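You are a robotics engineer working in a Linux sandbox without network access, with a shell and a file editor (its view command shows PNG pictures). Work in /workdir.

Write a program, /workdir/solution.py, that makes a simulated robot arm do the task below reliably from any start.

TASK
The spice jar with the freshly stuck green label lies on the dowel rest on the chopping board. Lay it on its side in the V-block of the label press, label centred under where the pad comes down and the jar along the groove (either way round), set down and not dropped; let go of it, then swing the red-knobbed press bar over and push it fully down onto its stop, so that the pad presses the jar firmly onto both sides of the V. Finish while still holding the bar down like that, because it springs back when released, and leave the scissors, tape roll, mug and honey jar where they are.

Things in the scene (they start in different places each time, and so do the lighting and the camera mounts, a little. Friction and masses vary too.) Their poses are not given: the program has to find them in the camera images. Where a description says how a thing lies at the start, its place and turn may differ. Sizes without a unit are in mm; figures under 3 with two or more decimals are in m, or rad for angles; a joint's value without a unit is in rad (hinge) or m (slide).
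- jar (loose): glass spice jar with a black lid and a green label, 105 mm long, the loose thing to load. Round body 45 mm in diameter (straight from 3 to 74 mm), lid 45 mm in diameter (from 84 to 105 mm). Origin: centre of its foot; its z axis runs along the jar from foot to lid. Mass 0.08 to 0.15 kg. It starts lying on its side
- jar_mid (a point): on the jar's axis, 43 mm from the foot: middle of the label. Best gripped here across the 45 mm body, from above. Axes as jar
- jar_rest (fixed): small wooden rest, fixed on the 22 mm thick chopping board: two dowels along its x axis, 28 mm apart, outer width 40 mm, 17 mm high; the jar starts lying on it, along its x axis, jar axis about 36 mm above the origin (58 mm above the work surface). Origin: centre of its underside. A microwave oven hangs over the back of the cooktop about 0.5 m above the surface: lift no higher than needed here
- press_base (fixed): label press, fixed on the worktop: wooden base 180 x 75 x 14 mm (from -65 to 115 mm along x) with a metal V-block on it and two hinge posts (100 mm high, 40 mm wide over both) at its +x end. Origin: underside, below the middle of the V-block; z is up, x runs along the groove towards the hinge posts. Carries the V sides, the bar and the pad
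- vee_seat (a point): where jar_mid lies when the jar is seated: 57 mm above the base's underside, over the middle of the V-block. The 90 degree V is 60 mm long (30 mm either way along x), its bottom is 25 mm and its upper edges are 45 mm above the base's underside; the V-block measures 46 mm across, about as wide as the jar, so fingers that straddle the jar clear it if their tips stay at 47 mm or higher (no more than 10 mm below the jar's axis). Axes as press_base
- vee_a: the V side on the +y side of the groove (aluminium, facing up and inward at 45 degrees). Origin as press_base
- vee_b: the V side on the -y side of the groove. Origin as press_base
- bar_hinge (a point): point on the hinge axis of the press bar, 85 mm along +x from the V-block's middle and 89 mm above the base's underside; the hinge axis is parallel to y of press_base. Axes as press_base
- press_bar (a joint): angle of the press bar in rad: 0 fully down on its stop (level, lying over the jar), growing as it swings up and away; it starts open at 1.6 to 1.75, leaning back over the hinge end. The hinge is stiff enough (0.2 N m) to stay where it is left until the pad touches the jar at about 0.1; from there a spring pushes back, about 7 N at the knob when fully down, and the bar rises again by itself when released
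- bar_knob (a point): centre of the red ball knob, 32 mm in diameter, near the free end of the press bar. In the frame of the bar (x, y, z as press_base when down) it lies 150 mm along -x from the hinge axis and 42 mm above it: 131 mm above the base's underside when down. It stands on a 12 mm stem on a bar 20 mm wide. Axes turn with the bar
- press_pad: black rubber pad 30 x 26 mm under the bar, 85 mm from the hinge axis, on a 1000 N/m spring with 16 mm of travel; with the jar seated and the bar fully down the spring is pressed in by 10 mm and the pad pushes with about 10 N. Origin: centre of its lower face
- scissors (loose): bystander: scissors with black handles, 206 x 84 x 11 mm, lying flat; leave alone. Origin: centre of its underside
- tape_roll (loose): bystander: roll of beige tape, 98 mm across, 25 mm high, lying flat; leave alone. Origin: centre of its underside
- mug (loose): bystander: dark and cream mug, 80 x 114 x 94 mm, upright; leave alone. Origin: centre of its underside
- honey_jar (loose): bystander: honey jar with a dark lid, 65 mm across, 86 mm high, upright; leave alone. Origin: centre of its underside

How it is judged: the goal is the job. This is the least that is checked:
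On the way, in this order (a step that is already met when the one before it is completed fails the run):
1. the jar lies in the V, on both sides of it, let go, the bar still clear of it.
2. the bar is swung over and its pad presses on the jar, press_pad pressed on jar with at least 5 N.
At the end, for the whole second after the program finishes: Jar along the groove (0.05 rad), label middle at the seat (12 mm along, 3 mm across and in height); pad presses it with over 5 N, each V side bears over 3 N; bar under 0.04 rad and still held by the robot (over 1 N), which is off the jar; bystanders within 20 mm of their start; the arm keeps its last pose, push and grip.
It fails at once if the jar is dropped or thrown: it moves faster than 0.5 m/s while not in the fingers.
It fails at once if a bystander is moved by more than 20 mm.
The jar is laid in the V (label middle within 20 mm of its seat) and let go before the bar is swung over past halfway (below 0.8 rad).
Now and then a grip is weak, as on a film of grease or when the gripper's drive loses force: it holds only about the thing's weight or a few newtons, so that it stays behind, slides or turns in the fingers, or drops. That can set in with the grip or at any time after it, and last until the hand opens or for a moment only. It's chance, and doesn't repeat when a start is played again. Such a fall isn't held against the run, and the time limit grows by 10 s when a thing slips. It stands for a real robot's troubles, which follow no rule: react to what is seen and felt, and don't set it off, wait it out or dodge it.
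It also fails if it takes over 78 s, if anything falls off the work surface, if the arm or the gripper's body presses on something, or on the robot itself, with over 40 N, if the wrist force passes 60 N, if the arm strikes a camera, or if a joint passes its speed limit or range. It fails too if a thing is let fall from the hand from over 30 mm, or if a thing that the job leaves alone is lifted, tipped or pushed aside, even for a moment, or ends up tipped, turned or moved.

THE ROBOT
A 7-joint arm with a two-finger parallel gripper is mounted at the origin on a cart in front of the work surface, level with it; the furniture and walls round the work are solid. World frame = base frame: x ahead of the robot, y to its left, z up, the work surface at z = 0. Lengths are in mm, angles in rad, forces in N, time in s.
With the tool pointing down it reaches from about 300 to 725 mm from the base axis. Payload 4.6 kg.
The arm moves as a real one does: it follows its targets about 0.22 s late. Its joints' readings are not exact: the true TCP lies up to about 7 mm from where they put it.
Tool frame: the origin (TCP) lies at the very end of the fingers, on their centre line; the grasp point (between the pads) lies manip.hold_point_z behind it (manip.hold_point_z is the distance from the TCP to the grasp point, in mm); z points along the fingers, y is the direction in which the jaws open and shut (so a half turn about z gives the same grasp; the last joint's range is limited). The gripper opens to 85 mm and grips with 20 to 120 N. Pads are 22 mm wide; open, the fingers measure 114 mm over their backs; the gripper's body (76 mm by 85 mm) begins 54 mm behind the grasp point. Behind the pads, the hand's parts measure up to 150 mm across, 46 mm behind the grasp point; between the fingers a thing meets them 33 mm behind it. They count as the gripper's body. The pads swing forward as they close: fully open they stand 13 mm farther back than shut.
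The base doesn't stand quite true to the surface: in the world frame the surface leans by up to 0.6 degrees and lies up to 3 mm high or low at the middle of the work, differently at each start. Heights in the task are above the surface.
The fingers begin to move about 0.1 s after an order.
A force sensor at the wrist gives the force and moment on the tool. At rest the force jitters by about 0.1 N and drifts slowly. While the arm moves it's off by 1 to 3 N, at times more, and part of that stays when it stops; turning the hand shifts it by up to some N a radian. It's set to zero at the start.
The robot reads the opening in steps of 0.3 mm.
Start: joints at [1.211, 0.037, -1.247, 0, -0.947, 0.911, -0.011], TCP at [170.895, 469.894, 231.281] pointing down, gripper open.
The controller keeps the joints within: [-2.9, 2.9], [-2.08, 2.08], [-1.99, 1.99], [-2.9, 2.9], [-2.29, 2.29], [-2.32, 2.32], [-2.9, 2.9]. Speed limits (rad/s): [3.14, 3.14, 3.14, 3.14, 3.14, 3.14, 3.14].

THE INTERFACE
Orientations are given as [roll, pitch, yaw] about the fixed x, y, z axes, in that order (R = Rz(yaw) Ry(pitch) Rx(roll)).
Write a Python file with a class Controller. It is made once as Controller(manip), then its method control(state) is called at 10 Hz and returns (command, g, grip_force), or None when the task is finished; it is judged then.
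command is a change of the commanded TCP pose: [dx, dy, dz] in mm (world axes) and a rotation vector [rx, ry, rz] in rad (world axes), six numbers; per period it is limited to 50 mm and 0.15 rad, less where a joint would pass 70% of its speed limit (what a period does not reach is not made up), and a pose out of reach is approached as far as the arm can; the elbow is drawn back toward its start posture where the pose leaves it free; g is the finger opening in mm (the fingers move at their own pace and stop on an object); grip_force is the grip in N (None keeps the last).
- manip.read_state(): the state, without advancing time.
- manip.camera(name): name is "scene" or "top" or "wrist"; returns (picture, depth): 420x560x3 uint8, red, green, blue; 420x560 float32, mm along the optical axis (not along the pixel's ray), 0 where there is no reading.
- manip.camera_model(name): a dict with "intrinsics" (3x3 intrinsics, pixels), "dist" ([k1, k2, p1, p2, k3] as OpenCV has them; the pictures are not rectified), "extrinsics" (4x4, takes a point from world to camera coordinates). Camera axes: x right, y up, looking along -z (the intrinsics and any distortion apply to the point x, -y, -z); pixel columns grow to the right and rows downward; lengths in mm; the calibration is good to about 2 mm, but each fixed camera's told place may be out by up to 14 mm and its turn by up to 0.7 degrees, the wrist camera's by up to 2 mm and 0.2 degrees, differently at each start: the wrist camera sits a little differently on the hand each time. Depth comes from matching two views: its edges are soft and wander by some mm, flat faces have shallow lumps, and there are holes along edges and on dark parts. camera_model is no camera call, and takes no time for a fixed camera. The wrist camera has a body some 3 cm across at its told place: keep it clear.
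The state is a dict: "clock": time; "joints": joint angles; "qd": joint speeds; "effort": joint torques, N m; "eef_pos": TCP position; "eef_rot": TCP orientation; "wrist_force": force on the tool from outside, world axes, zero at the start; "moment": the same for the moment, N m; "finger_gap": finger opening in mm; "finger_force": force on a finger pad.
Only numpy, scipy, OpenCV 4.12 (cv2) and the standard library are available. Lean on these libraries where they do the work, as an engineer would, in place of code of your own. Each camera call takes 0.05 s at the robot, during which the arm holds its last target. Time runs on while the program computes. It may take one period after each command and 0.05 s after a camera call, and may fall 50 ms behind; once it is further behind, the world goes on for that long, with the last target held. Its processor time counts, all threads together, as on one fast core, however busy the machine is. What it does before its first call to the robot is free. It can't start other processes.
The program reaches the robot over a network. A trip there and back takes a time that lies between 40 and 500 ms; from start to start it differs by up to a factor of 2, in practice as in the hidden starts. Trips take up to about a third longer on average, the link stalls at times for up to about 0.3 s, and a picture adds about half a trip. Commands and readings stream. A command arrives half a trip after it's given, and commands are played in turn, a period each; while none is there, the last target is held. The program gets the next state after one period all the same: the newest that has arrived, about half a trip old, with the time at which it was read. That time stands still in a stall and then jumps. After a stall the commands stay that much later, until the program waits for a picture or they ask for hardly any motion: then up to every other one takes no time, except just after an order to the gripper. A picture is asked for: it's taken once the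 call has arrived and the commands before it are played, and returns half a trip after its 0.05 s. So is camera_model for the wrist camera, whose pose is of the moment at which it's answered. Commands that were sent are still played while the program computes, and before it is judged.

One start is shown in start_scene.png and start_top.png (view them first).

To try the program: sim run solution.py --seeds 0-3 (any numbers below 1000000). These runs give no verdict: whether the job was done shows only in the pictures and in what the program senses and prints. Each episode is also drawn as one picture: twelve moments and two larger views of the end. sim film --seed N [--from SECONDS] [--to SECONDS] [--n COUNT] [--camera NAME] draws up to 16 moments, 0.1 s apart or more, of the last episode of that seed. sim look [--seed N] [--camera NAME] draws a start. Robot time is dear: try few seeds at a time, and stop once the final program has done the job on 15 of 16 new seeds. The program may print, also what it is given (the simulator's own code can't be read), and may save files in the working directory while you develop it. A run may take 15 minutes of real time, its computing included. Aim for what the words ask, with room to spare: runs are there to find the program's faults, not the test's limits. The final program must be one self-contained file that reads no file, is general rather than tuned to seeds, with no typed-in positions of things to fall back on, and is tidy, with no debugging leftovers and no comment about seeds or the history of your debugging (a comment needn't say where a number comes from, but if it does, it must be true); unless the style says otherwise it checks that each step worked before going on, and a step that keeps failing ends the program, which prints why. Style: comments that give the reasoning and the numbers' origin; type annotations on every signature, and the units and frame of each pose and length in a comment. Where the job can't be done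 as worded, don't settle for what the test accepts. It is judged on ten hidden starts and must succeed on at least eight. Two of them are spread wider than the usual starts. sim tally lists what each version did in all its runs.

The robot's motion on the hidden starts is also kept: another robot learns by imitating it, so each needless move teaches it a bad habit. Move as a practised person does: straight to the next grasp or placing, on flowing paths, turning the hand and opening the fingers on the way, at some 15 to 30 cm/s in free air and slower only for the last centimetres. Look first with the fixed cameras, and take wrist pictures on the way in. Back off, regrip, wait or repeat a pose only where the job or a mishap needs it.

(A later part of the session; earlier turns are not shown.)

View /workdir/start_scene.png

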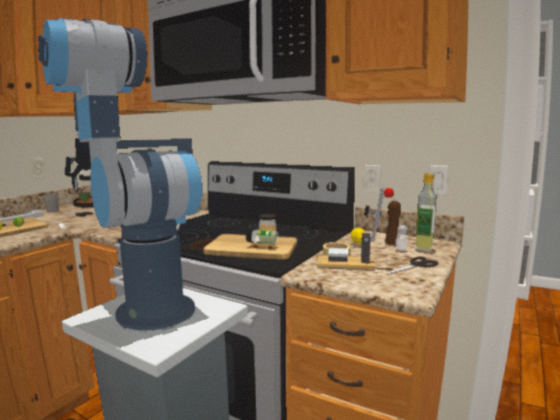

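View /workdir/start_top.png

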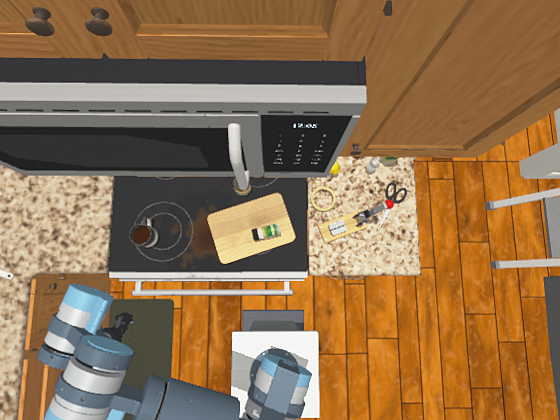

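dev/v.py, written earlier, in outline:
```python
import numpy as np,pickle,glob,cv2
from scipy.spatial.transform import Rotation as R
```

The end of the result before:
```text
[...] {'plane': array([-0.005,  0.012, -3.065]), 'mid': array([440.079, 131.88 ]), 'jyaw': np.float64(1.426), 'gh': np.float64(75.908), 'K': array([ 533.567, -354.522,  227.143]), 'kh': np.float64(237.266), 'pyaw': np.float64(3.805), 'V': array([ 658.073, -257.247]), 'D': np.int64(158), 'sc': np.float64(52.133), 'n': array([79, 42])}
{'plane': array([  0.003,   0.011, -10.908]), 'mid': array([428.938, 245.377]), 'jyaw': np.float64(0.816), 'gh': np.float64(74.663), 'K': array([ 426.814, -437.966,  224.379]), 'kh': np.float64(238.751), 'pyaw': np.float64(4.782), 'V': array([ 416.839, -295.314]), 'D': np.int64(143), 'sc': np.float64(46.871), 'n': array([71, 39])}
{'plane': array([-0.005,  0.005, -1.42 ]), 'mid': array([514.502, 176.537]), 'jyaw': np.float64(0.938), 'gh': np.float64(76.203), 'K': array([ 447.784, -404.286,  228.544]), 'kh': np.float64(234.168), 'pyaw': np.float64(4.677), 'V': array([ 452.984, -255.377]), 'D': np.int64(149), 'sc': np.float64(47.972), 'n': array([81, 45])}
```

```bash
cd /workdir; cat > dev/o2.py <<'E'
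from v import *
img=np.zeros((600,1500,3),np.uint8)
for f in sorted(glob.glob('data/g*.pk')):
  d=pickle.load(open(f,'rb'))
  im,dep,m=d['scene'];P=cloud(dep,m)[dep>0]
  s=(P[:,0]>560)&(P[:,0]<720)&(abs(P[:,2])<25)&(P[:,1]>-100)&(P[:,1]<400); z0=np.median(P[s,2])
  k=(P[:,0]>500)&(P[:,0]<700)&(P[:,2]>400)&(P[:,2]<600)
  a=k&(P[:,1]>130)&(P[:,1]<500); b=k&(P[:,1]>-480)&(P[:,1]<-160)
  u=(P[:,0]>700)&(P[:,0]<900)&(P[:,2]>400)&(P[:,2]<600)&(P[:,1]>0)&(P[:,1]<500)
  print(round(z0,1),'mw',np.percentile(P[a,2],[.5,3])-z0,np.percentile(P[a,0],[3,50]),'under',np.median(P[u,2])-z0,'cab',np.percentile(P[b,2],[.5,3])-z0,np.percentile(P[b,0],[3,50]))
  im,dep,m=d['top'];P=cloud(dep,m)[dep>0];C=im[dep>0][:,::-1]
  q=1.211;r=P[:,0]*np.cos(q)+P[:,1]*np.sin(q)-500;l=P[:,0]*np.sin(q)-P[:,1]*np.cos(q)
  k=(r>-250)&(r<120)&(abs(l)<240)&(P[:,2]>300)
  print(' motor top',np.percentile(P[k&(l>90),2],[50,95])-231,'lat',l[k].min(),l[k].max(),'rad',r[k].max(), 'top',P[k,2].max()-231)
  for i in np.where(k)[0]:
    cv2.circle(img,(int(250+l[i]),int(200-r[i])),1,C[i].tolist(),-1)
    cv2.circle(img,(int(800+r[i]),int(831-P[i,2])),1,C[i].tolist(),-1)
    cv2.circle(img,(int(1250+l[i]),int(831-P[i,2])),1,C[i].tolist(),-1)
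for i in range(0,1500,50): img[:,i]|=50
for i in range(0,600,50): img[i]|=50
cv2.imwrite('pics/o.png',img)
E
python3 dev/o2.py
```

View /workdir/pics/o.png

```text
-4.7 mw [541.10401801 542.74679844] [574.6026838  582.91440425] under 542.113593495756 cab [522.65937575 525.61589573] [634.27666065 641.2981523 ]
 motor top [415.16653042 422.04047856] lat -136.7307874625702 148.41609749563557 rad 118.72245219253512 top 521.7005300433198
6.4 mw [551.33146624 552.70865257] [597.5167049  605.49925813] under 547.0469814359649 cab [520.22928575 523.12610292] [651.33098683 658.09380249]
 motor top [413.5759501  419.64100728] lat -223.18731598059605 153.76381781644082 rad 119.13226946355383 top 518.898490936227
1.2 mw [544.21246397 546.59647315] [581.50688014 589.45557862] under 546.3764640335057 cab [516.30646832 520.74801127] [637.91900257 645.11227194]
 motor top [419.09394039 424.8563577 ] lat -111.41082944188793 151.66461063787767 rad 119.90491428329267 top 523.3578479318979
-1.2 mw [544.79214151 546.03900742] [598.73191655 606.4746003 ] under 543.2426027045399 cab [519.24250253 523.58872312] [656.96021781 664.0715413 ]
 motor top [405.64069182 413.15989765] lat -222.66728318539265 134.01086693085588 rad 119.45147665720617 top 512.7190645958431
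-6.3 mw [539.55787855 541.13580819] [585.25913993 593.25084441] under 541.7841131577843 cab [520.50504652 523.74294432] [645.94939922 653.78839317]
 motor top [400.61181985 407.05248844] lat -233.11220374911125 149.01414265104117 rad 118.22562648261135 top 507.32605476219203
2.4 mw [538.03491597 540.29536198] [584.06134462 592.3191828 ] under 539.9289046581501 cab [520.41770939 523.6532547 ] [643.48494118 651.66114808]
 motor top [399.46588814 406.22386687] lat -105.21265580944288 139.8049029114641 rad 117.87572363071092 top 506.653840462434
```

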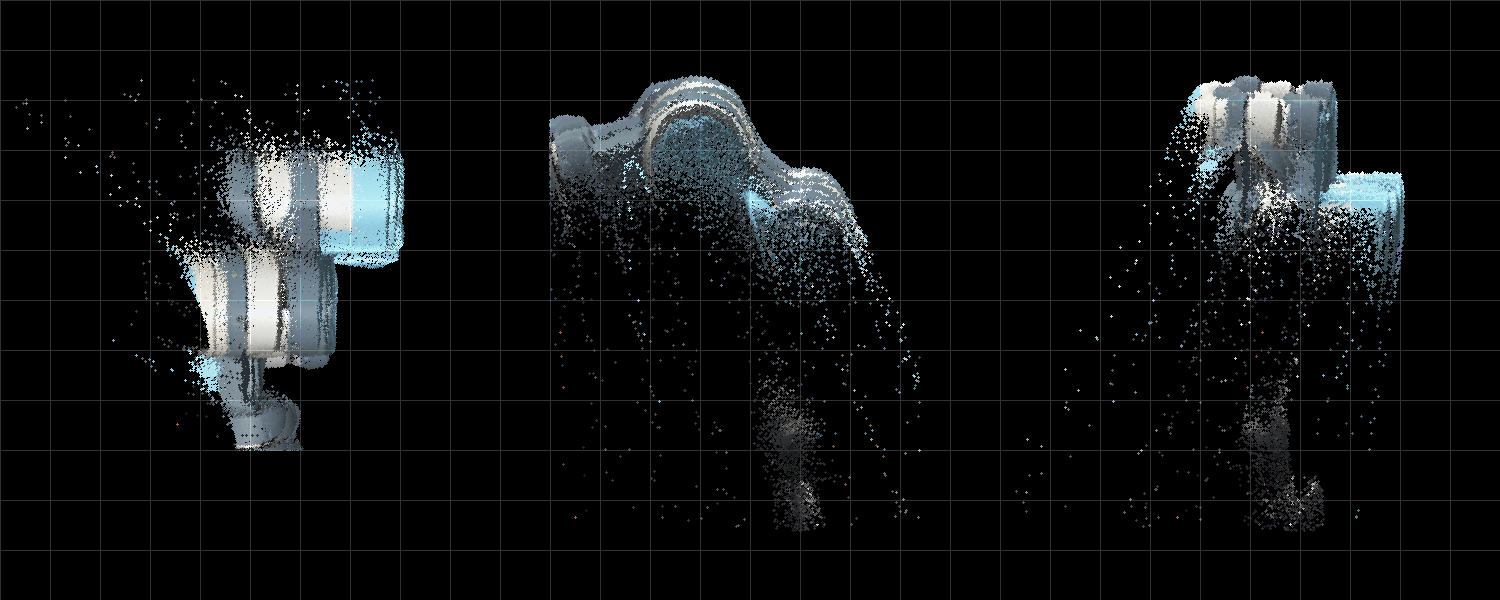

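```bash
cd /workdir; cat > dev/ex.py <<'E'
import numpy as np, cv2, pickle, os, time
from scipy.spatial.transform import Rotation as Rot
from scipy import ndimage
def cloud(dep,m):
    h,w=dep.shape
    uv=np.stack(np.meshgrid(np.arange(w),np.arange(h)),-1).reshape(-1,1,2).astype(np.float32)
    n=cv2.undistortPoints(uv,m['intrinsics'],m['dist']).reshape(h,w,2)
    pc=np.stack([n[...,0]*dep,-n[...,1]*dep,-dep],-1)
    T=np.linalg.inv(m['extrinsics'])
    return pc@T[:3,:3].T+T[:3,3]
def coarse(im,dep,m):
    P=cloud(dep,m); ok=dep>0
    r=np.hypot(P[...,0],P[...,1])
    near=ok&(r>300)&(r<800)&(P[...,0]>300)
    Q=P[near&(abs(P[...,2])<40)][::3]
    A=np.c_[Q[:,:2],np.ones(len(Q))]; c=np.array([0,0,np.median(Q[:,2])])
    for t in(12,8,5,5,5):
        k=abs(Q[:,2]-A@c)<t; c=np.linalg.lstsq(A[k],Q[k,2],rcond=None)[0]
    H=P[...,2]-(P[...,0]*c[0]+P[...,1]*c[1]+c[2])
    hsv=cv2.cvtColor(im,cv2.COLOR_RGB2HSV)
    g=near&(hsv[...,0]>40)&(hsv[...,0]<85)&(hsv[...,1]>80)&(hsv[...,2]>40)&(H>15)&(H<110)
    G=np.median(P[g],0); gh=np.median(H[g])
    b=near&(np.linalg.norm(P[...,:2]-G[:2],axis=-1)<80)&(H>gh-18)&(H<gh+20)
    xy=P[b][:,:2];cen=xy.mean(0);w,v=np.linalg.eigh(np.cov(xy.T));ax=v[:,1]
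    s=(xy-cen)@ax; V=hsv[b][:,2]
    if V[s>30].mean()>V[s<-30].mean(): ax=-ax
    mid=cen-9.5*ax
    red=near&((hsv[...,0]<6)|(hsv[...,0]>172))&(hsv[...,1]>150)&(hsv[...,2]>80)&(H>150)&(H<290)
    K=np.median(P[red],0)
    k=near&(np.linalg.norm(P[...,:2]-K[:2],axis=-1)<260)
    best=(-9,)
    X=P[k][:,:2]-K[:2];h=H[k]
    for yaw in np.radians(np.arange(240,320,2)):
        u=X@[np.cos(yaw),np.sin(yaw)];w=X@[-np.sin(yaw),np.cos(yaw)]
        s=(abs(w)<36)&(u<-60)&(u>-200)
        if s.sum()<200: continue
        for D in range(125,160,3):
            vb=s&(abs(w)<20)&(abs(u+D)<28)
            sc=np.clip(h[vb],0,40).mean()+np.clip(h[s],0,14).mean() if vb.sum()>50 else 0
            if sc>best[0]:best=(sc,yaw,D)
    sc,yaw,D=best
    return mid,np.arctan2(ax[1],ax[0]),K[:2]-D*np.array([np.cos(yaw),np.sin(yaw)]),yaw-2*np.pi,K
def rot(p): return Rot.from_euler('xyz',[np.pi,p[4],p[3]])
class Controller:
    def __init__(s,m): s.m=m;s.gen=s.run();s.g=85;s.f=40;s.log=[];s.pics={}
    def control(s,st):
        s.st=st;s.log.append((st,getattr(s,'cmd',None)))
        r=next(s.gen,None)
        if r is None: pickle.dump((s.log,s.pics),open('/workdir/data/e%d.pk'%(time.time()%100000),'wb'))
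        return r
    def step(s,p):
        p=np.array(p,float);d=np.r_[p[:3]-s.cmd[:3],(rot(p)*rot(s.cmd).inv()).as_rotvec()];s.cmd=p
        yield d,s.g,s.f
    def go(s,p,v=200):
        a=s.cmd;p=np.array(p,float);T=max(np.linalg.norm(p[:3]-a[:3])/v*1.5,abs(p[3:]-a[3:]).max()*1.5,.4);n=int(T*10)+1
        for i in range(1,n+1):
            t=i/n;yield from s.step(a+(p-a)*t*t*(3-2*t))
    def wait(s,n):
        for i in range(n): yield from s.step(s.cmd)
    def pic(s,name,c='wrist'):
        a=s.m.read_state();im,dep=s.m.camera(c);b=s.m.read_state();m=s.m.camera_model(c);e=s.m.read_state()
        s.pics[name]=(im,dep,m,a,b,e);return im,dep,m
    def run(s):
        s.cmd=np.r_[s.st['eef_pos'],s.st['eef_rot'][2],0]
        mid,jy,V,py,K=coarse(*s.pic('top','top'));print(mid,jy,V,py,K)
        d=mid-s.cmd[:2];d/=np.linalg.norm(d)
        yield from s.go([*(mid-130*d),110,jy,0],250)
        yield from s.go([*(mid-55*d),102,jy,0],250)
        s.pic('jar0');yield from s.wait(3)
        im,dep,m=s.pic('jar')
        P=cloud(dep,m);b=(dep>0)&(np.linalg.norm(P[...,:2]-mid,axis=-1)<90)&(P[...,2]>62)&(P[...,2]<92)
        Q=P[b];cen=Q[:,:2].mean(0);ax=np.linalg.eigh(np.cov(Q[:,:2].T))[1][:,1];ax*=np.sign(ax@[np.cos(jy),np.sin(jy)])
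        n=np.array([-ax[1],ax[0]]);u=Q[:,:2]@ax;w=Q[:,:2]@n
        x=np.linalg.lstsq(np.c_[2*w,2*Q[:,2],np.ones(len(w))],w*w+Q[:,2]**2,rcond=None)[0]
        mid=ax*(np.percentile(u,[1,99]).mean()-9.5)+n*x[0];z=np.percentile(Q[:,2],90)-22.5;jy=np.arctan2(ax[1],ax[0]);print(mid,z,x[1],jy)
        yield from s.go([*mid,100,jy,0]);yield from s.wait(3);s.pic('jar2')
        yield from s.go([*mid,z-9.5,jy,0],120);s.g=0;yield from s.wait(14);s.pic('grip')
        yield from s.go([*mid,98,jy,0]);ex=np.array([np.cos(py),np.sin(py)]);ey=np.array([-ex[1],ex[0]])
        for i,(a,b) in enumerate([(-60,60),(-15,45),(0,0)]):
            yield from s.go([*(V+a*ex+b*ey),98,py+np.pi,0]);yield from s.wait(3);s.pic('p%d'%i)
        yield from s.go([*V,98,py+np.pi,0])
        yield from s.go([*mid,98,jy,0]);yield from s.go([*mid,z-5,jy,0],100);yield from s.wait(5)
        f0=s.st['wrist_force'].copy()
        for i in range(20):
            yield from s.step(s.cmd-[0,0,.7,0,0]);yield from s.wait(4)
            f=s.st['wrist_force']-f0;print(round(s.cmd[2],2),s.st['eef_pos'][2].round(2),f.round(1),round(s.st['finger_gap'],1),round(s.st['finger_force'],1))
            if f[2]>12:break
E
sim run dev/ex.py --seeds 0-1; ls data pics
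```

```text
seed 0: ran (25.62 s, 0.07 s of it while the program computed)
  peaks (forces smoothed over 0.04 s; joint_speed as a share of its limit): {'wrist_N': 23.14, 'joint_speed': 0.18}
  printed:
    [512.66960291 332.60436517] 1.0240739338391063 [ 434.28383421 -259.17915258] -1.675516081914556 [ 420.59060553 -389.46152088  243.70601669]
    [509.71879008 336.98607341] 67.49311360333871 68.13562050028031 0.968296771174145
    61.79 62.2 [-0.1  0.1  0.3] 44.1 40.8
    61.09 61.44 [-0.3 -0.1  0.1] 44.1 40.8
    60.39 60.73 [-0.   0.   0.2] 44.1 40.8
    59.69 60.01 [-0.2  0.1  0.1] 44.1 40.8
    58.99 59.31 [-0.4  0.   0.7] 44.1 40.8
    58.29 59.04 [-3.5  0.8  8.4] 44.1 41.5
    57.59 58.84 [-5.8  0.6 15.3] 44.1 42.2
seed 1: ran (21.26 s, 0.07 s of it while the program computed)
  peaks (forces smoothed over 0.04 s; joint_speed as a share of its limit): {'wrist_N': 17.45, 'joint_speed': 0.27}
  printed:
    [439.91549519 132.7236933 ] 1.4019723060807359 [ 476.49058604 -217.88078477] -1.186823891356144 [ 531.18314868 -353.24962754  231.90091171]
    [453.40095145 120.32506113] 62.30949780819418 69.21488690589285 1.3461571446392293
    56.61 56.89 [ 0.1  0.1 -0.2] 44.6 40.4
    55.91 56.17 [0.2 0.1 0.1] 44.6 40.4
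    55.21 55.47 [ 0.3 -0.   0.1] 44.6 40.4
    54.51 54.77 [0.4 0.1 0.2] 44.6 40.4
    53.81 54.27 [ 0.8 -0.4  4.3] 44.6 41.0
    53.11 53.89 [ 3.  -0.5 13.9] 44.6 41.6
seed 0 drawn, picture: /workdir/pics/film_8_0.png
seed 1 drawn, picture: /workdir/pics/film_8_1.png
2 run
data:
e17686.pk
e17695.pk
g0_881.pk
g1_874.pk
g2_879.pk
g3_877.pk
g4_918.pk
g5_915.pk

pics:
film_8_0.png
film_8_1.png
look_1.png
o.png
sc1.png
top1.png
top2.png
w.png
```

```bash
cd /workdir; cat > dev/v2.py <<'E'
from v import *
import sys
for j,f in enumerate(sorted(glob.glob('data/e*.pk'))):
    log,pics=pickle.load(open(f,'rb'))
    t=[]
    for k in ['jar','jar2','grip','p0','p1','p2']:
        im,dep,m,a,b,e=pics[k];P=cloud(dep,m)
        z=cv2.applyColorMap(np.clip((P[...,2]+10)*2,0,255).astype(np.uint8),cv2.COLORMAP_TURBO); z[dep==0]=0
        t.append(np.vstack([im[...,::-1],z]))
    cv2.imwrite('pics/e%d.png'%j,np.vstack([np.hstack(t[:3]),np.hstack(t[3:])]))
    im,dep,m,a,b,e=pics['jar0'];print([(x['clock'],x['eef_pos'].round(1)) for x in (a,b,e)])
E
python3 dev/v2.py
```

View /workdir/pics/e0.png

View /workdir/pics/e1.png

View /workdir/pics/film_8_0.png

```text
[(2.725, array([374.8, 213.8, 106.8])), (2.9333, array([396.5, 187.4, 103. ])), (3.0417, array([402. , 180.4, 102.2]))]
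[(2.4333, array([414. , 373.2, 108.2])), (2.6667, array([449.6, 358.6, 103.7])), (2.7833, array([457.3, 355.1, 102.7]))]
```

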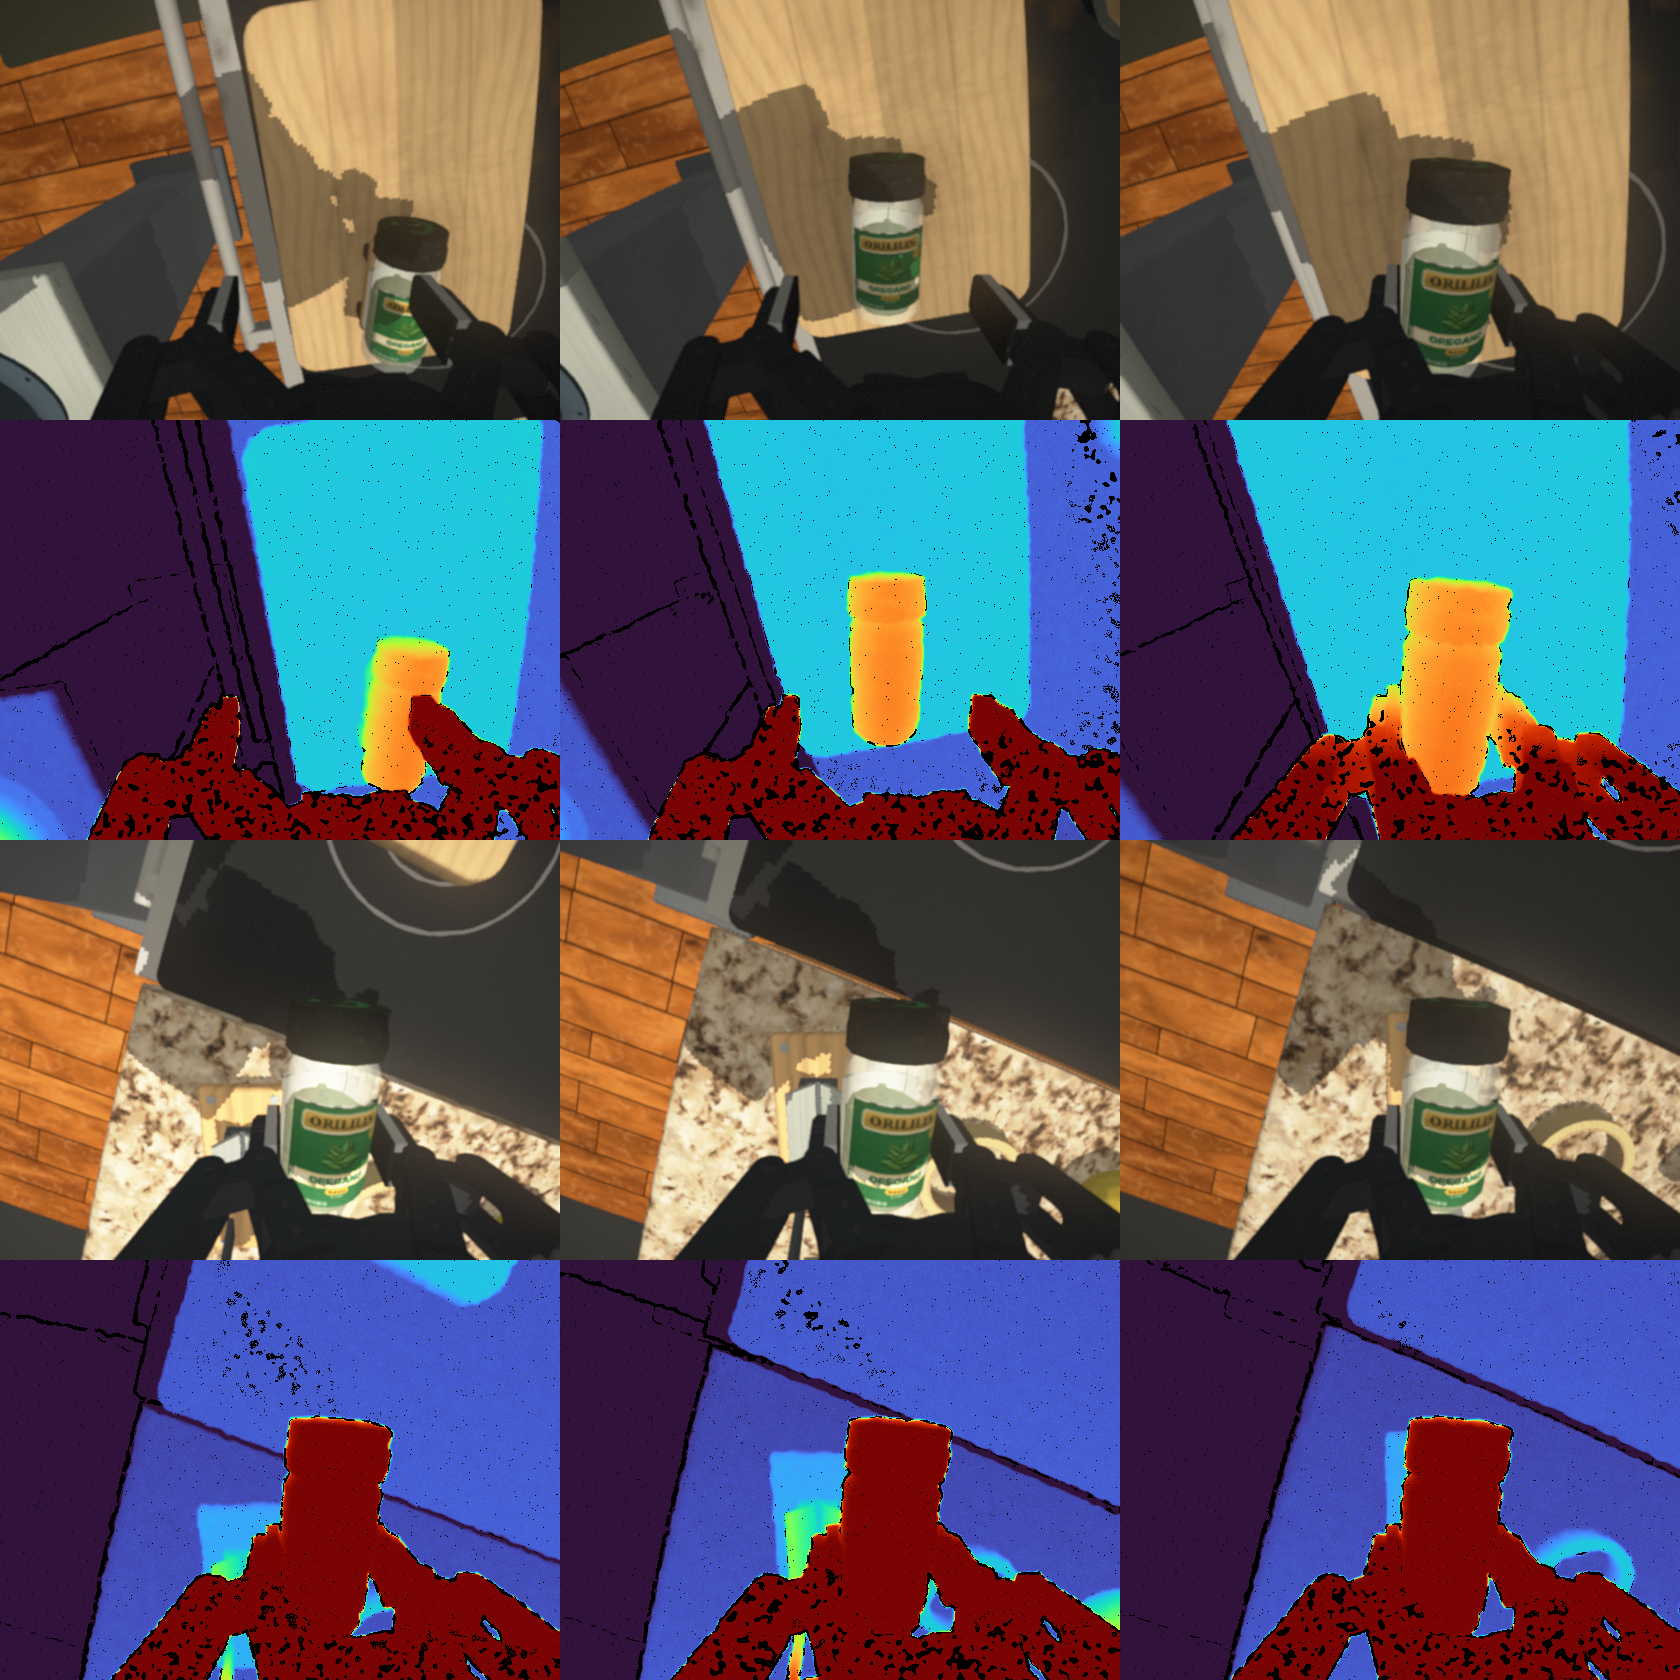

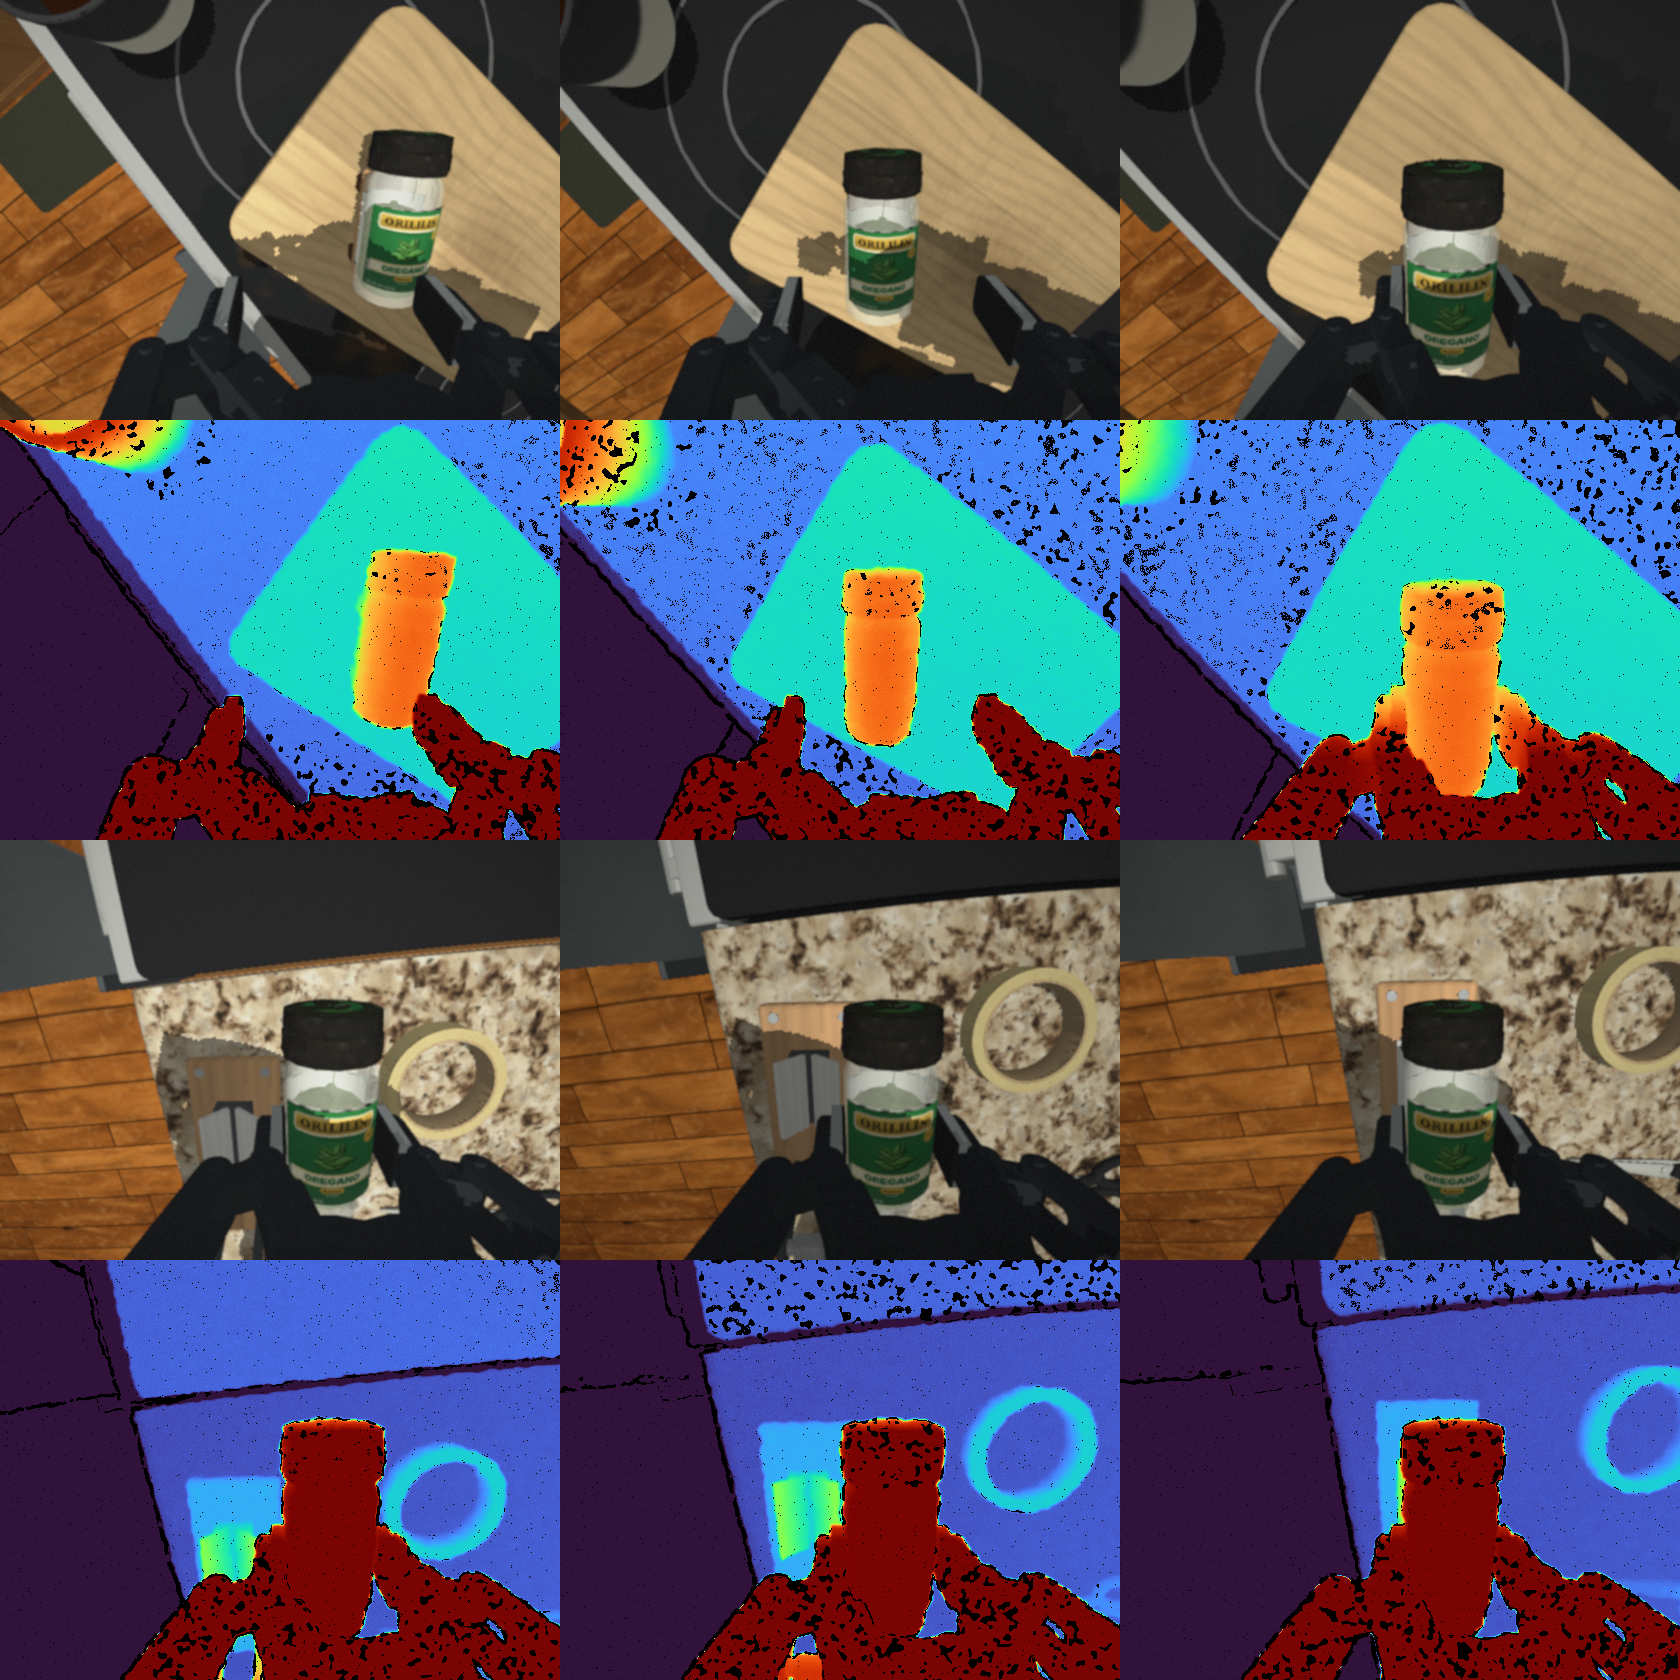

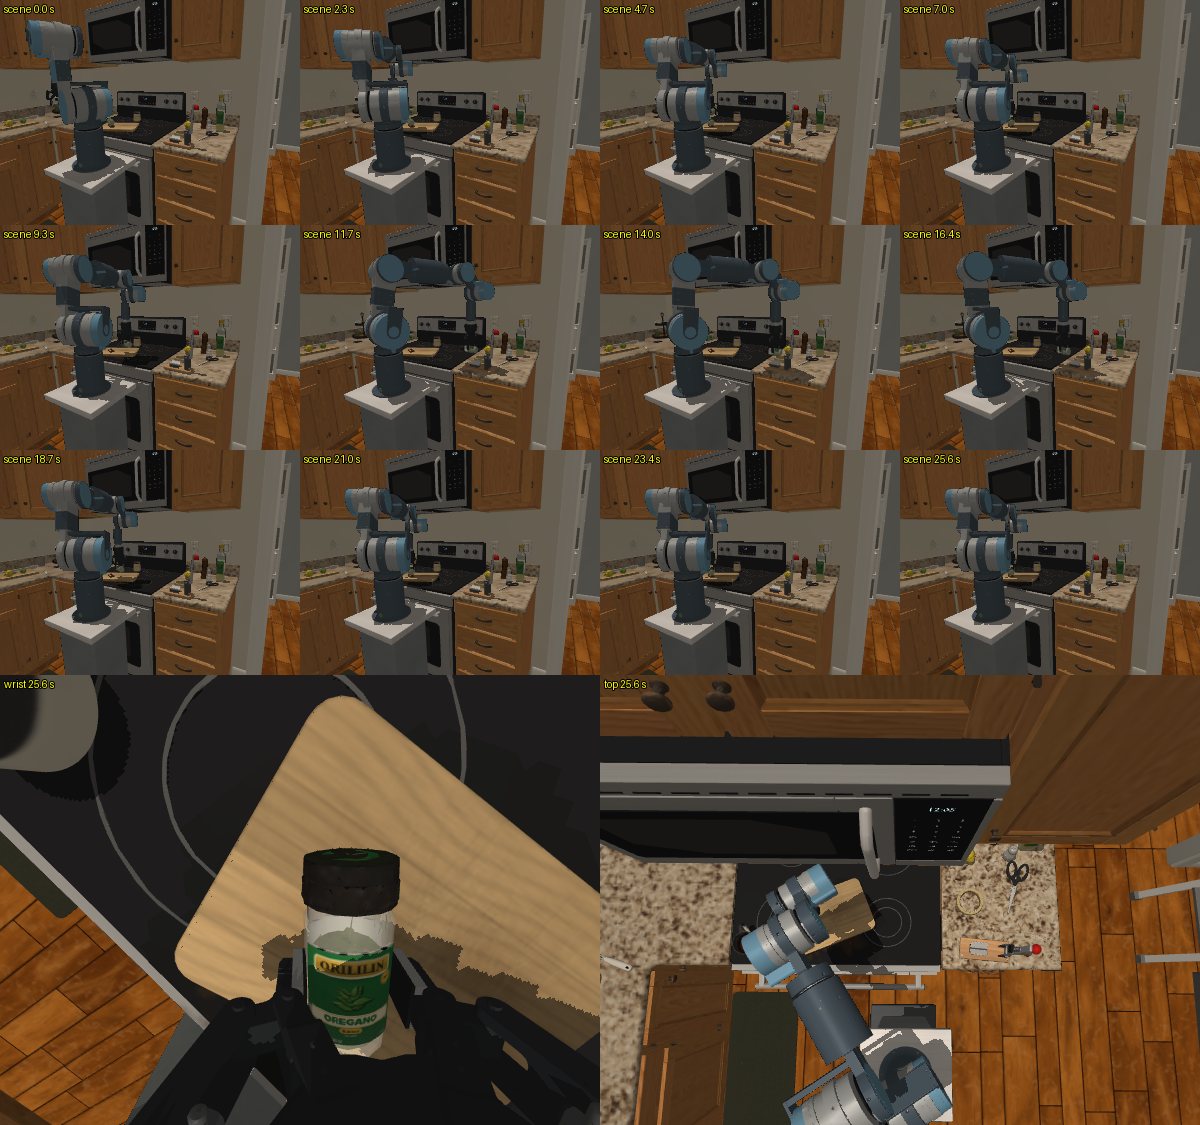

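```bash
cd /workdir; cat > dev/v3.py <<'E'
from v import *
np.set_printoptions(precision=1,suppress=True,linewidth=150)
f=sorted(glob.glob('data/e*.pk'))[0]
log,pics=pickle.load(open(f,'rb'))
for st,c in log[18:100]:
    print('%.3f'%st['clock'],c[:3],st['eef_pos']-c[:3],st['wrist_force'],round(st['finger_gap'],1),round(st['finger_force'],1),'%.3f'%abs(st['qd']).max())
for f in sorted(glob.glob('data/e*.pk')):
  log,pics=pickle.load(open(f,'rb'))
  def T(st):
    T=np.eye(4);T[:3,:3]=R.from_euler('xyz',st['eef_rot']).as_matrix();T[:3,3]=st['eef_pos'];return T
  HE=np.linalg.inv(T(pics['grip'][5]))@np.linalg.inv(pics['grip'][2]['extrinsics']);print(HE[:3,3])
  for k in('jar0','jar','jar2'):
    im,dep,m,a,b,e=pics[k];m=dict(m,extrinsics=np.linalg.inv(T(b)@HE));P=cloud(dep,m)
    s=(dep>0)&(P[...,2]>70)&(P[...,2]<95)&(np.linalg.norm(P[...,:2]-pics['grip'][3]['eef_pos'][:2],axis=-1)<80)&(im.max(-1)<70)
    ax=T(b)[:2,0];s&=(P[...,:2]-pics['grip'][3]['eef_pos'][:2])@ax>40
    print(k,np.median(P[s],0),[(x['clock'],x['eef_pos'].round(1)) for x in (a,b,e)])
im,dep,m,a,b,e=pics['p1'];P=cloud(dep,m)
Tb=T(b);Q=(P[(dep>0)&(P[...,2]<60)&(P[...,2]>-10)]-Tb[:3,3]*[1,1,0]);u=Q[:,:2]@Tb[:2,0];w=Q[:,:2]@Tb[:2,1]
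img=np.zeros((800,1200,3),np.uint8)
for k,x,o in(((u>-15)&(u<15),w+110,380),((abs(w+52)<3),u+50,780)):
  for xi,z in zip(x[k],Q[k,2]): cv2.circle(img,(int(xi*7),int(o-z*7)),1,(255,255,255))
img[::70]|=60;img[:,::70]|=60
cv2.imwrite('pics/o.png',img)
E
python3 dev/v3.py
```

View /workdir/pics/o.png

```text
2.025 [353.5 240.9 113.4] [-27.4  34.1  17.7] [ 0.2  0.2 -0.5] 84.9 0.0 0.498
2.125 [357.4 236.  110.9] [-21.4  26.6  14.2] [0.3 1.1 0.1] 84.9 0.0 0.429
2.225 [358.8 234.3 110. ] [-14.5  17.9   9.8] [ 1.8  0.8 -0.1] 84.9 0.0 0.347
2.325 [363.7 228.2 109.2] [-13.1  15.9   6.5] [0.8 0.2 0.2] 84.9 0.0 0.251
2.425 [375.3 213.7 107.2] [-20.3  25.3   5.7] [ 0.5  0.2 -0.2] 84.9 0.0 0.164
2.525 [389.1 196.3 104.8] [-30.3  37.9   6.3] [-0.1  1.3  0.4] 84.9 0.0 0.188
2.625 [400.7 181.8 102.8] [-35.4  44.4   6.5] [0.2 1.4 0.7] 84.9 0.0 0.311
2.725 [405.6 175.7 102. ] [-30.8  38.1   4.8] [ 0.5 -0.3  0.4] 84.9 0.0 0.401
3.142 [405.6 175.7 102. ] [-1.5  2.   0.1] [ 0.5  0.3 -0. ] 84.9 0.0 0.049
3.242 [405.6 175.7 102. ] [-0.6  1.   0.1] [0.4 0.6 0. ] 84.9 0.0 0.021
3.342 [405.6 175.7 102. ] [-0.3  0.6  0.2] [ 0.4  0.6 -0.2] 84.9 0.0 0.008
3.758 [409.1 171.6 101.9] [-3.5  4.3  0.3] [ 0.3  0.4 -0.3] 84.9 0.0 0.002
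3.858 [418.  161.3 101.5] [-12.3  14.5   0.7] [ 0.3  0.9 -0.1] 84.9 0.0 0.012
3.958 [429.5 148.  101. ] [-22.6  26.4   1.1] [-0.3  1.  -0.5] 84.9 0.0 0.077
4.058 [441.  134.7 100.5] [-29.9  35.    1.5] [0.5 1.3 0.1] 84.9 0.0 0.190
4.158 [449.9 124.4 100.1] [-31.1  36.6   1.5] [0.4 0.8 0.4] 84.9 0.0 0.284
4.258 [453.4 120.3 100. ] [-24.7  29.5   1.3] [ 0.5 -0.4  0. ] 84.9 0.0 0.316
4.358 [453.4 120.3 100. ] [-14.8  18.1   0.8] [ 1.4 -0.1  1. ] 84.9 0.0 0.278
4.458 [453.4 120.3 100. ] [-7.2  9.   0.5] [ 0.6 -0.1  0.3] 84.9 0.0 0.181
4.558 [453.4 120.3 100. ] [-3.   3.9  0.3] [0.8 0.1 0.3] 84.9 0.0 0.085
4.975 [453.4 120.3  96.5] [-0.1  0.3  3.7] [0.2 0.2 0.1] 84.9 0.0 0.002
5.075 [453.4 120.3  87.8] [ 0.   0.3 12.4] [0.2 0.5 0.1] 84.9 0.0 0.004
5.175 [453.4 120.3  76.4] [ 0.2  0.3 23.1] [0.1 0.2 0.6] 84.9 0.0 0.035
5.275 [453.4 120.3  65. ] [ 0.5  0.3 30.4] [0.7 0.1 0.4] 84.9 0.0 0.098
5.375 [453.4 120.3  56.3] [ 0.4  0.3 31.4] [ 0.1  0.  -0.5] 84.9 0.0 0.143
5.475 [453.4 120.3  52.8] [ 0.3  0.2 25. ] [0.2 0.2 0. ] 84.9 0.0 0.156
5.575 [453.4 120.3  52.8] [ 0.1  0.2 15.1] [ 0.9  0.3 -0.2] 84.9 0.0 0.133
5.675 [453.4 120.3  52.8] [-0.   0.1  7.5] [ 0.6  0.5 -0.4] 84.9 0.0 0.086
5.775 [453.4 120.3  52.8] [-0.   0.1  3.3] [ 0.1  0.6 -0.2] 74.0 0.0 0.040
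5.875 [453.4 120.3  52.8] [0.1 0.1 1.5] [ 0.2  0.1 -0.1] 59.8 0.0 0.017
5.975 [453.4 120.3  52.8] [0.5 0.1 1. ] [ 4.2 -1.5 16.5] 44.9 33.3 0.017
6.075 [453.4 120.3  52.8] [1.1 0.1 1. ] [ 0.7 -1.3 10. ] 44.6 41.6 0.010
6.175 [453.4 120.3  52.8] [1.3 0.1 0.9] [-0.1 -1.4  7.5] 44.6 41.4 0.009
6.275 [453.4 120.3  52.8] [1.3 0.1 0.9] [ 2.1 -1.5 10.2] 44.6 41.5 0.008
6.375 [453.4 120.3  52.8] [1.4 0.1 0.9] [4.7 1.6 1.9] 44.6 40.3 0.017
6.475 [453.4 120.3  52.8] [1.5 0.1 0.9] [ 4.3 -0.9  8.6] 44.6 41.4 0.003
6.575 [453.4 120.3  52.8] [1.6 0.  0.9] [ 3.2 -0.6 12.3] 44.6 41.6 0.008
6.675 [453.4 120.3  52.8] [ 1.5 -0.   0.8] [ 2.6 -1.3 10.8] 44.6 41.8 0.014
6.775 [453.4 120.3  52.8] [1.7 0.  0.8] [ 3.9 -0.4 12.5] 44.6 41.6 0.002
6.875 [453.4 120.3  52.8] [1.7 0.  0.8] [ 3.8 -0.3 12.4] 44.6 41.6 0.001
7.292 [453.4 120.3  57.5] [ 1.7  0.  -3.9] [ 3.1 -0.8 11.5] 44.6 41.5 0.001
7.392 [453.4 120.3  68.7] [  1.7   0.  -15.1] [ 3.  -0.8 11.3] 44.6 41.5 0.002
7.492 [453.4 120.3  82.1] [  1.1  -0.1 -28. ] [ 1.   0.2 -1.4] 44.6 40.5 0.062
7.592 [453.4 120.3  93.3] [ -0.2  -0.5 -34.6] [-0.1  0.1 -2.3] 44.6 40.5 0.113
7.692 [453.4 120.3  98. ] [  0.   -0.4 -29.6] [ 0.1 -0.4 -1.6] 44.6 40.5 0.165
7.792 [453.8 118.4  98. ] [  0.    1.6 -18.3] [-0.3 -0.4 -0.5] 44.6 40.5 0.165
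7.892 [455. 113.  98.] [-1.  7. -9.] [ 0.3  0.3 -1.2] 44.6 40.5 0.115
7.992 [456.8 104.5  98. ] [-2.8 15.3 -3.7] [ 0.3  0.7 -0.5] 44.6 40.5 0.065
8.092 [459.3  93.3  98. ] [-5.  24.3 -1.5] [ 0.1  0.8 -1.2] 44.6 40.5 0.169
8.192 [462.2  79.7  98. ] [-6.9 32.7 -0.6] [ 0.1  1.4 -1.7] 44.6 40.5 0.290
8.292 [465.5  64.1  98. ] [-8.6 40.4 -0.2] [-0.4  1.2 -0.8] 44.6 40.5 0.411
8.392 [469.2  47.   98. ] [-10.  47.  -0.] [ 0.4  0.5 -1. ] 44.6 40.5 0.525
8.492 [473.2  28.8  98. ] [-11.1  52.4   0.4] [ 1.   1.2 -2. ] 44.6 40.5 0.623
8.592 [477.3   9.7  98. ] [-12.4  56.6   0.4] [ 0.2  1.5 -1.8] 44.6 40.5 0.704
8.692 [481.5  -9.7  98. ] [-13.   59.6   0.4] [ 0.5  0.7 -2.1] 44.6 40.5 0.768
8.792 [485.7 -29.2  98. ] [-13.3  61.4   0.4] [ 1.3  0.8 -1.7] 44.6 40.5 0.810
8.892 [489.8 -48.2  98. ] [-13.3  61.9   0.4] [ 0.3  0.1 -2.2] 44.6 40.5 0.834
8.992 [493.8 -66.5  98. ] [-13.1  61.2   0.5] [ 0.7  0.6 -1.6] 44.6 40.5 0.841
9.092 [497.5 -83.6  98. ] [-12.7  59.2   0.5] [ 0.5  1.  -2. ] 44.6 40.5 0.828
9.192 [500.9 -99.1  98. ] [-12.   55.9   0.5] [ 1.4  1.1 -0.7] 44.6 40.5 0.800
9.292 [ 503.8 -112.7   98. ] [-11.   51.3   0.5] [ 1.5  2.1 -1.5] 44.6 40.5 0.754
9.392 [ 506.2 -124.    98. ] [-9.8 45.5  0.5] [ 0.6  1.3 -2.1] 44.6 40.5 0.691
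9.492 [ 508.1 -132.5   98. ] [-8.3 38.4  0.5] [ 0.8  1.9 -2.2] 44.6 40.5 0.616
9.592 [ 509.2 -137.9   98. ] [-6.6 30.   0.5] [ 1.   1.8 -0.9] 44.6 40.5 0.526
9.692 [ 509.6 -139.8   98. ] [-4.6 20.3  0.5] [ 1.9  1.6 -1.1] 44.6 40.5 0.420
9.792 [ 509.6 -139.8   98. ] [-2.8 11.4  0.4] [ 1.3  1.  -0.5] 44.6 40.5 0.304
9.892 [ 509.6 -139.8   98. ] [-1.5  5.5  0.4] [ 1.5  1.3 -1.3] 44.6 40.5 0.177
9.992 [ 509.6 -139.8   98. ] [-0.7  2.4  0.3] [ 1.1  1.7 -1.7] 44.6 40.5 0.082
10.408 [ 510.  -144.7   98. ] [-0.3  5.2  0.2] [ 1.3  2.1 -1.2] 44.6 40.5 0.002
10.508 [ 510.7 -156.4   98. ] [-1.  16.8  0.2] [ 1.5  2.1 -1.3] 44.6 40.5 0.010
10.608 [ 511.6 -170.5   98. ] [-1.7 29.2  0.2] [ 1.5  2.5 -1.5] 44.6 40.5 0.059
10.708 [ 512.3 -182.2   98. ] [-2.  35.4  0.2] [ 1.2  2.3 -0.9] 44.6 40.5 0.138
10.808 [ 512.6 -187.1   98. ] [-1.6 30.7  0.2] [ 0.6  2.6 -1.6] 44.6 40.5 0.192
10.908 [ 512.6 -187.1   98. ] [-0.9 19.2  0.2] [ 1.5  2.  -0.9] 44.6 40.5 0.190
11.008 [ 512.6 -187.1   98. ] [-0.3  9.7  0.2] [ 0.9  1.3 -1.5] 44.6 40.5 0.132
11.108 [ 512.6 -187.1   98. ] [-0.1  4.1  0.1] [ 1.1  1.6 -1. ] 44.6 40.5 0.062
11.525 [ 508.8 -190.3   98. ] [3.9 3.6 0.2] [ 1.1  1.9 -1.5] 44.6 40.5 0.002
11.625 [ 499.9 -197.9   98. ] [12.8 11.   0.2] [ 1.2  2.  -1.4] 44.6 40.5 0.012
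11.725 [ 489.2 -207.1   98. ] [22.6 18.8  0.5] [ 1.4  1.8 -1. ] 44.6 40.5 0.053
11.825 [ 480.2 -214.7   98. ] [27.4 22.7  0.5] [ 1.9  2.4 -1.1] 44.6 40.5 0.128
11.925 [ 476.5 -217.9   98. ] [23.5 19.7  0.3] [ 1.7  2.1 -0.8] 44.6 40.5 0.184
12.025 [ 476.5 -217.9   98. ] [14.8 12.3  0.3] [ 1.9  1.3 -1.3] 44.6 40.5 0.187
[  84.   -24.4 -142.5]
jar0 [472.  165.   78.7] [(2.725, array([374.8, 213.8, 106.8])), (2.9333, array([396.5, 187.4, 103. ])), (3.0417, array([402. , 180.4, 102.2]))]
jar [462.  171.5  81.1] [(3.3417, array([405.3, 176.3, 102.2])), (3.5583, array([405.6, 176. , 102.2])), (3.6583, array([405.6, 175.9, 102.2]))]
jar2 [466.  168.9  81.5] [(4.5583, array([450.4, 124.2, 100.3])), (4.7667, array([452.9, 121.1, 100.2])), (4.875, array([453.2, 120.8, 100.2]))]
[  84.   -24.4 -142.5]
jar0 [545.2 377.7  85.5] [(2.4333, array([414. , 373.2, 108.2])), (2.6667, array([449.6, 358.6, 103.7])), (2.7833, array([457.3, 355.1, 102.7]))]
jar [532.  383.6  87. ] [(3.0833, array([461.3, 353.5, 102.3])), (3.3167, array([461.6, 353.4, 102.3])), (3.4333, array([461.6, 353.3, 102.2]))]
jar2 [537.2 381.3  86.9] [(4.2333, array([505.1, 338.7, 100.3])), (4.4667, array([509.1, 337.4, 100.3])), (4.5917, array([509.5, 337.3, 100.3]))]
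```

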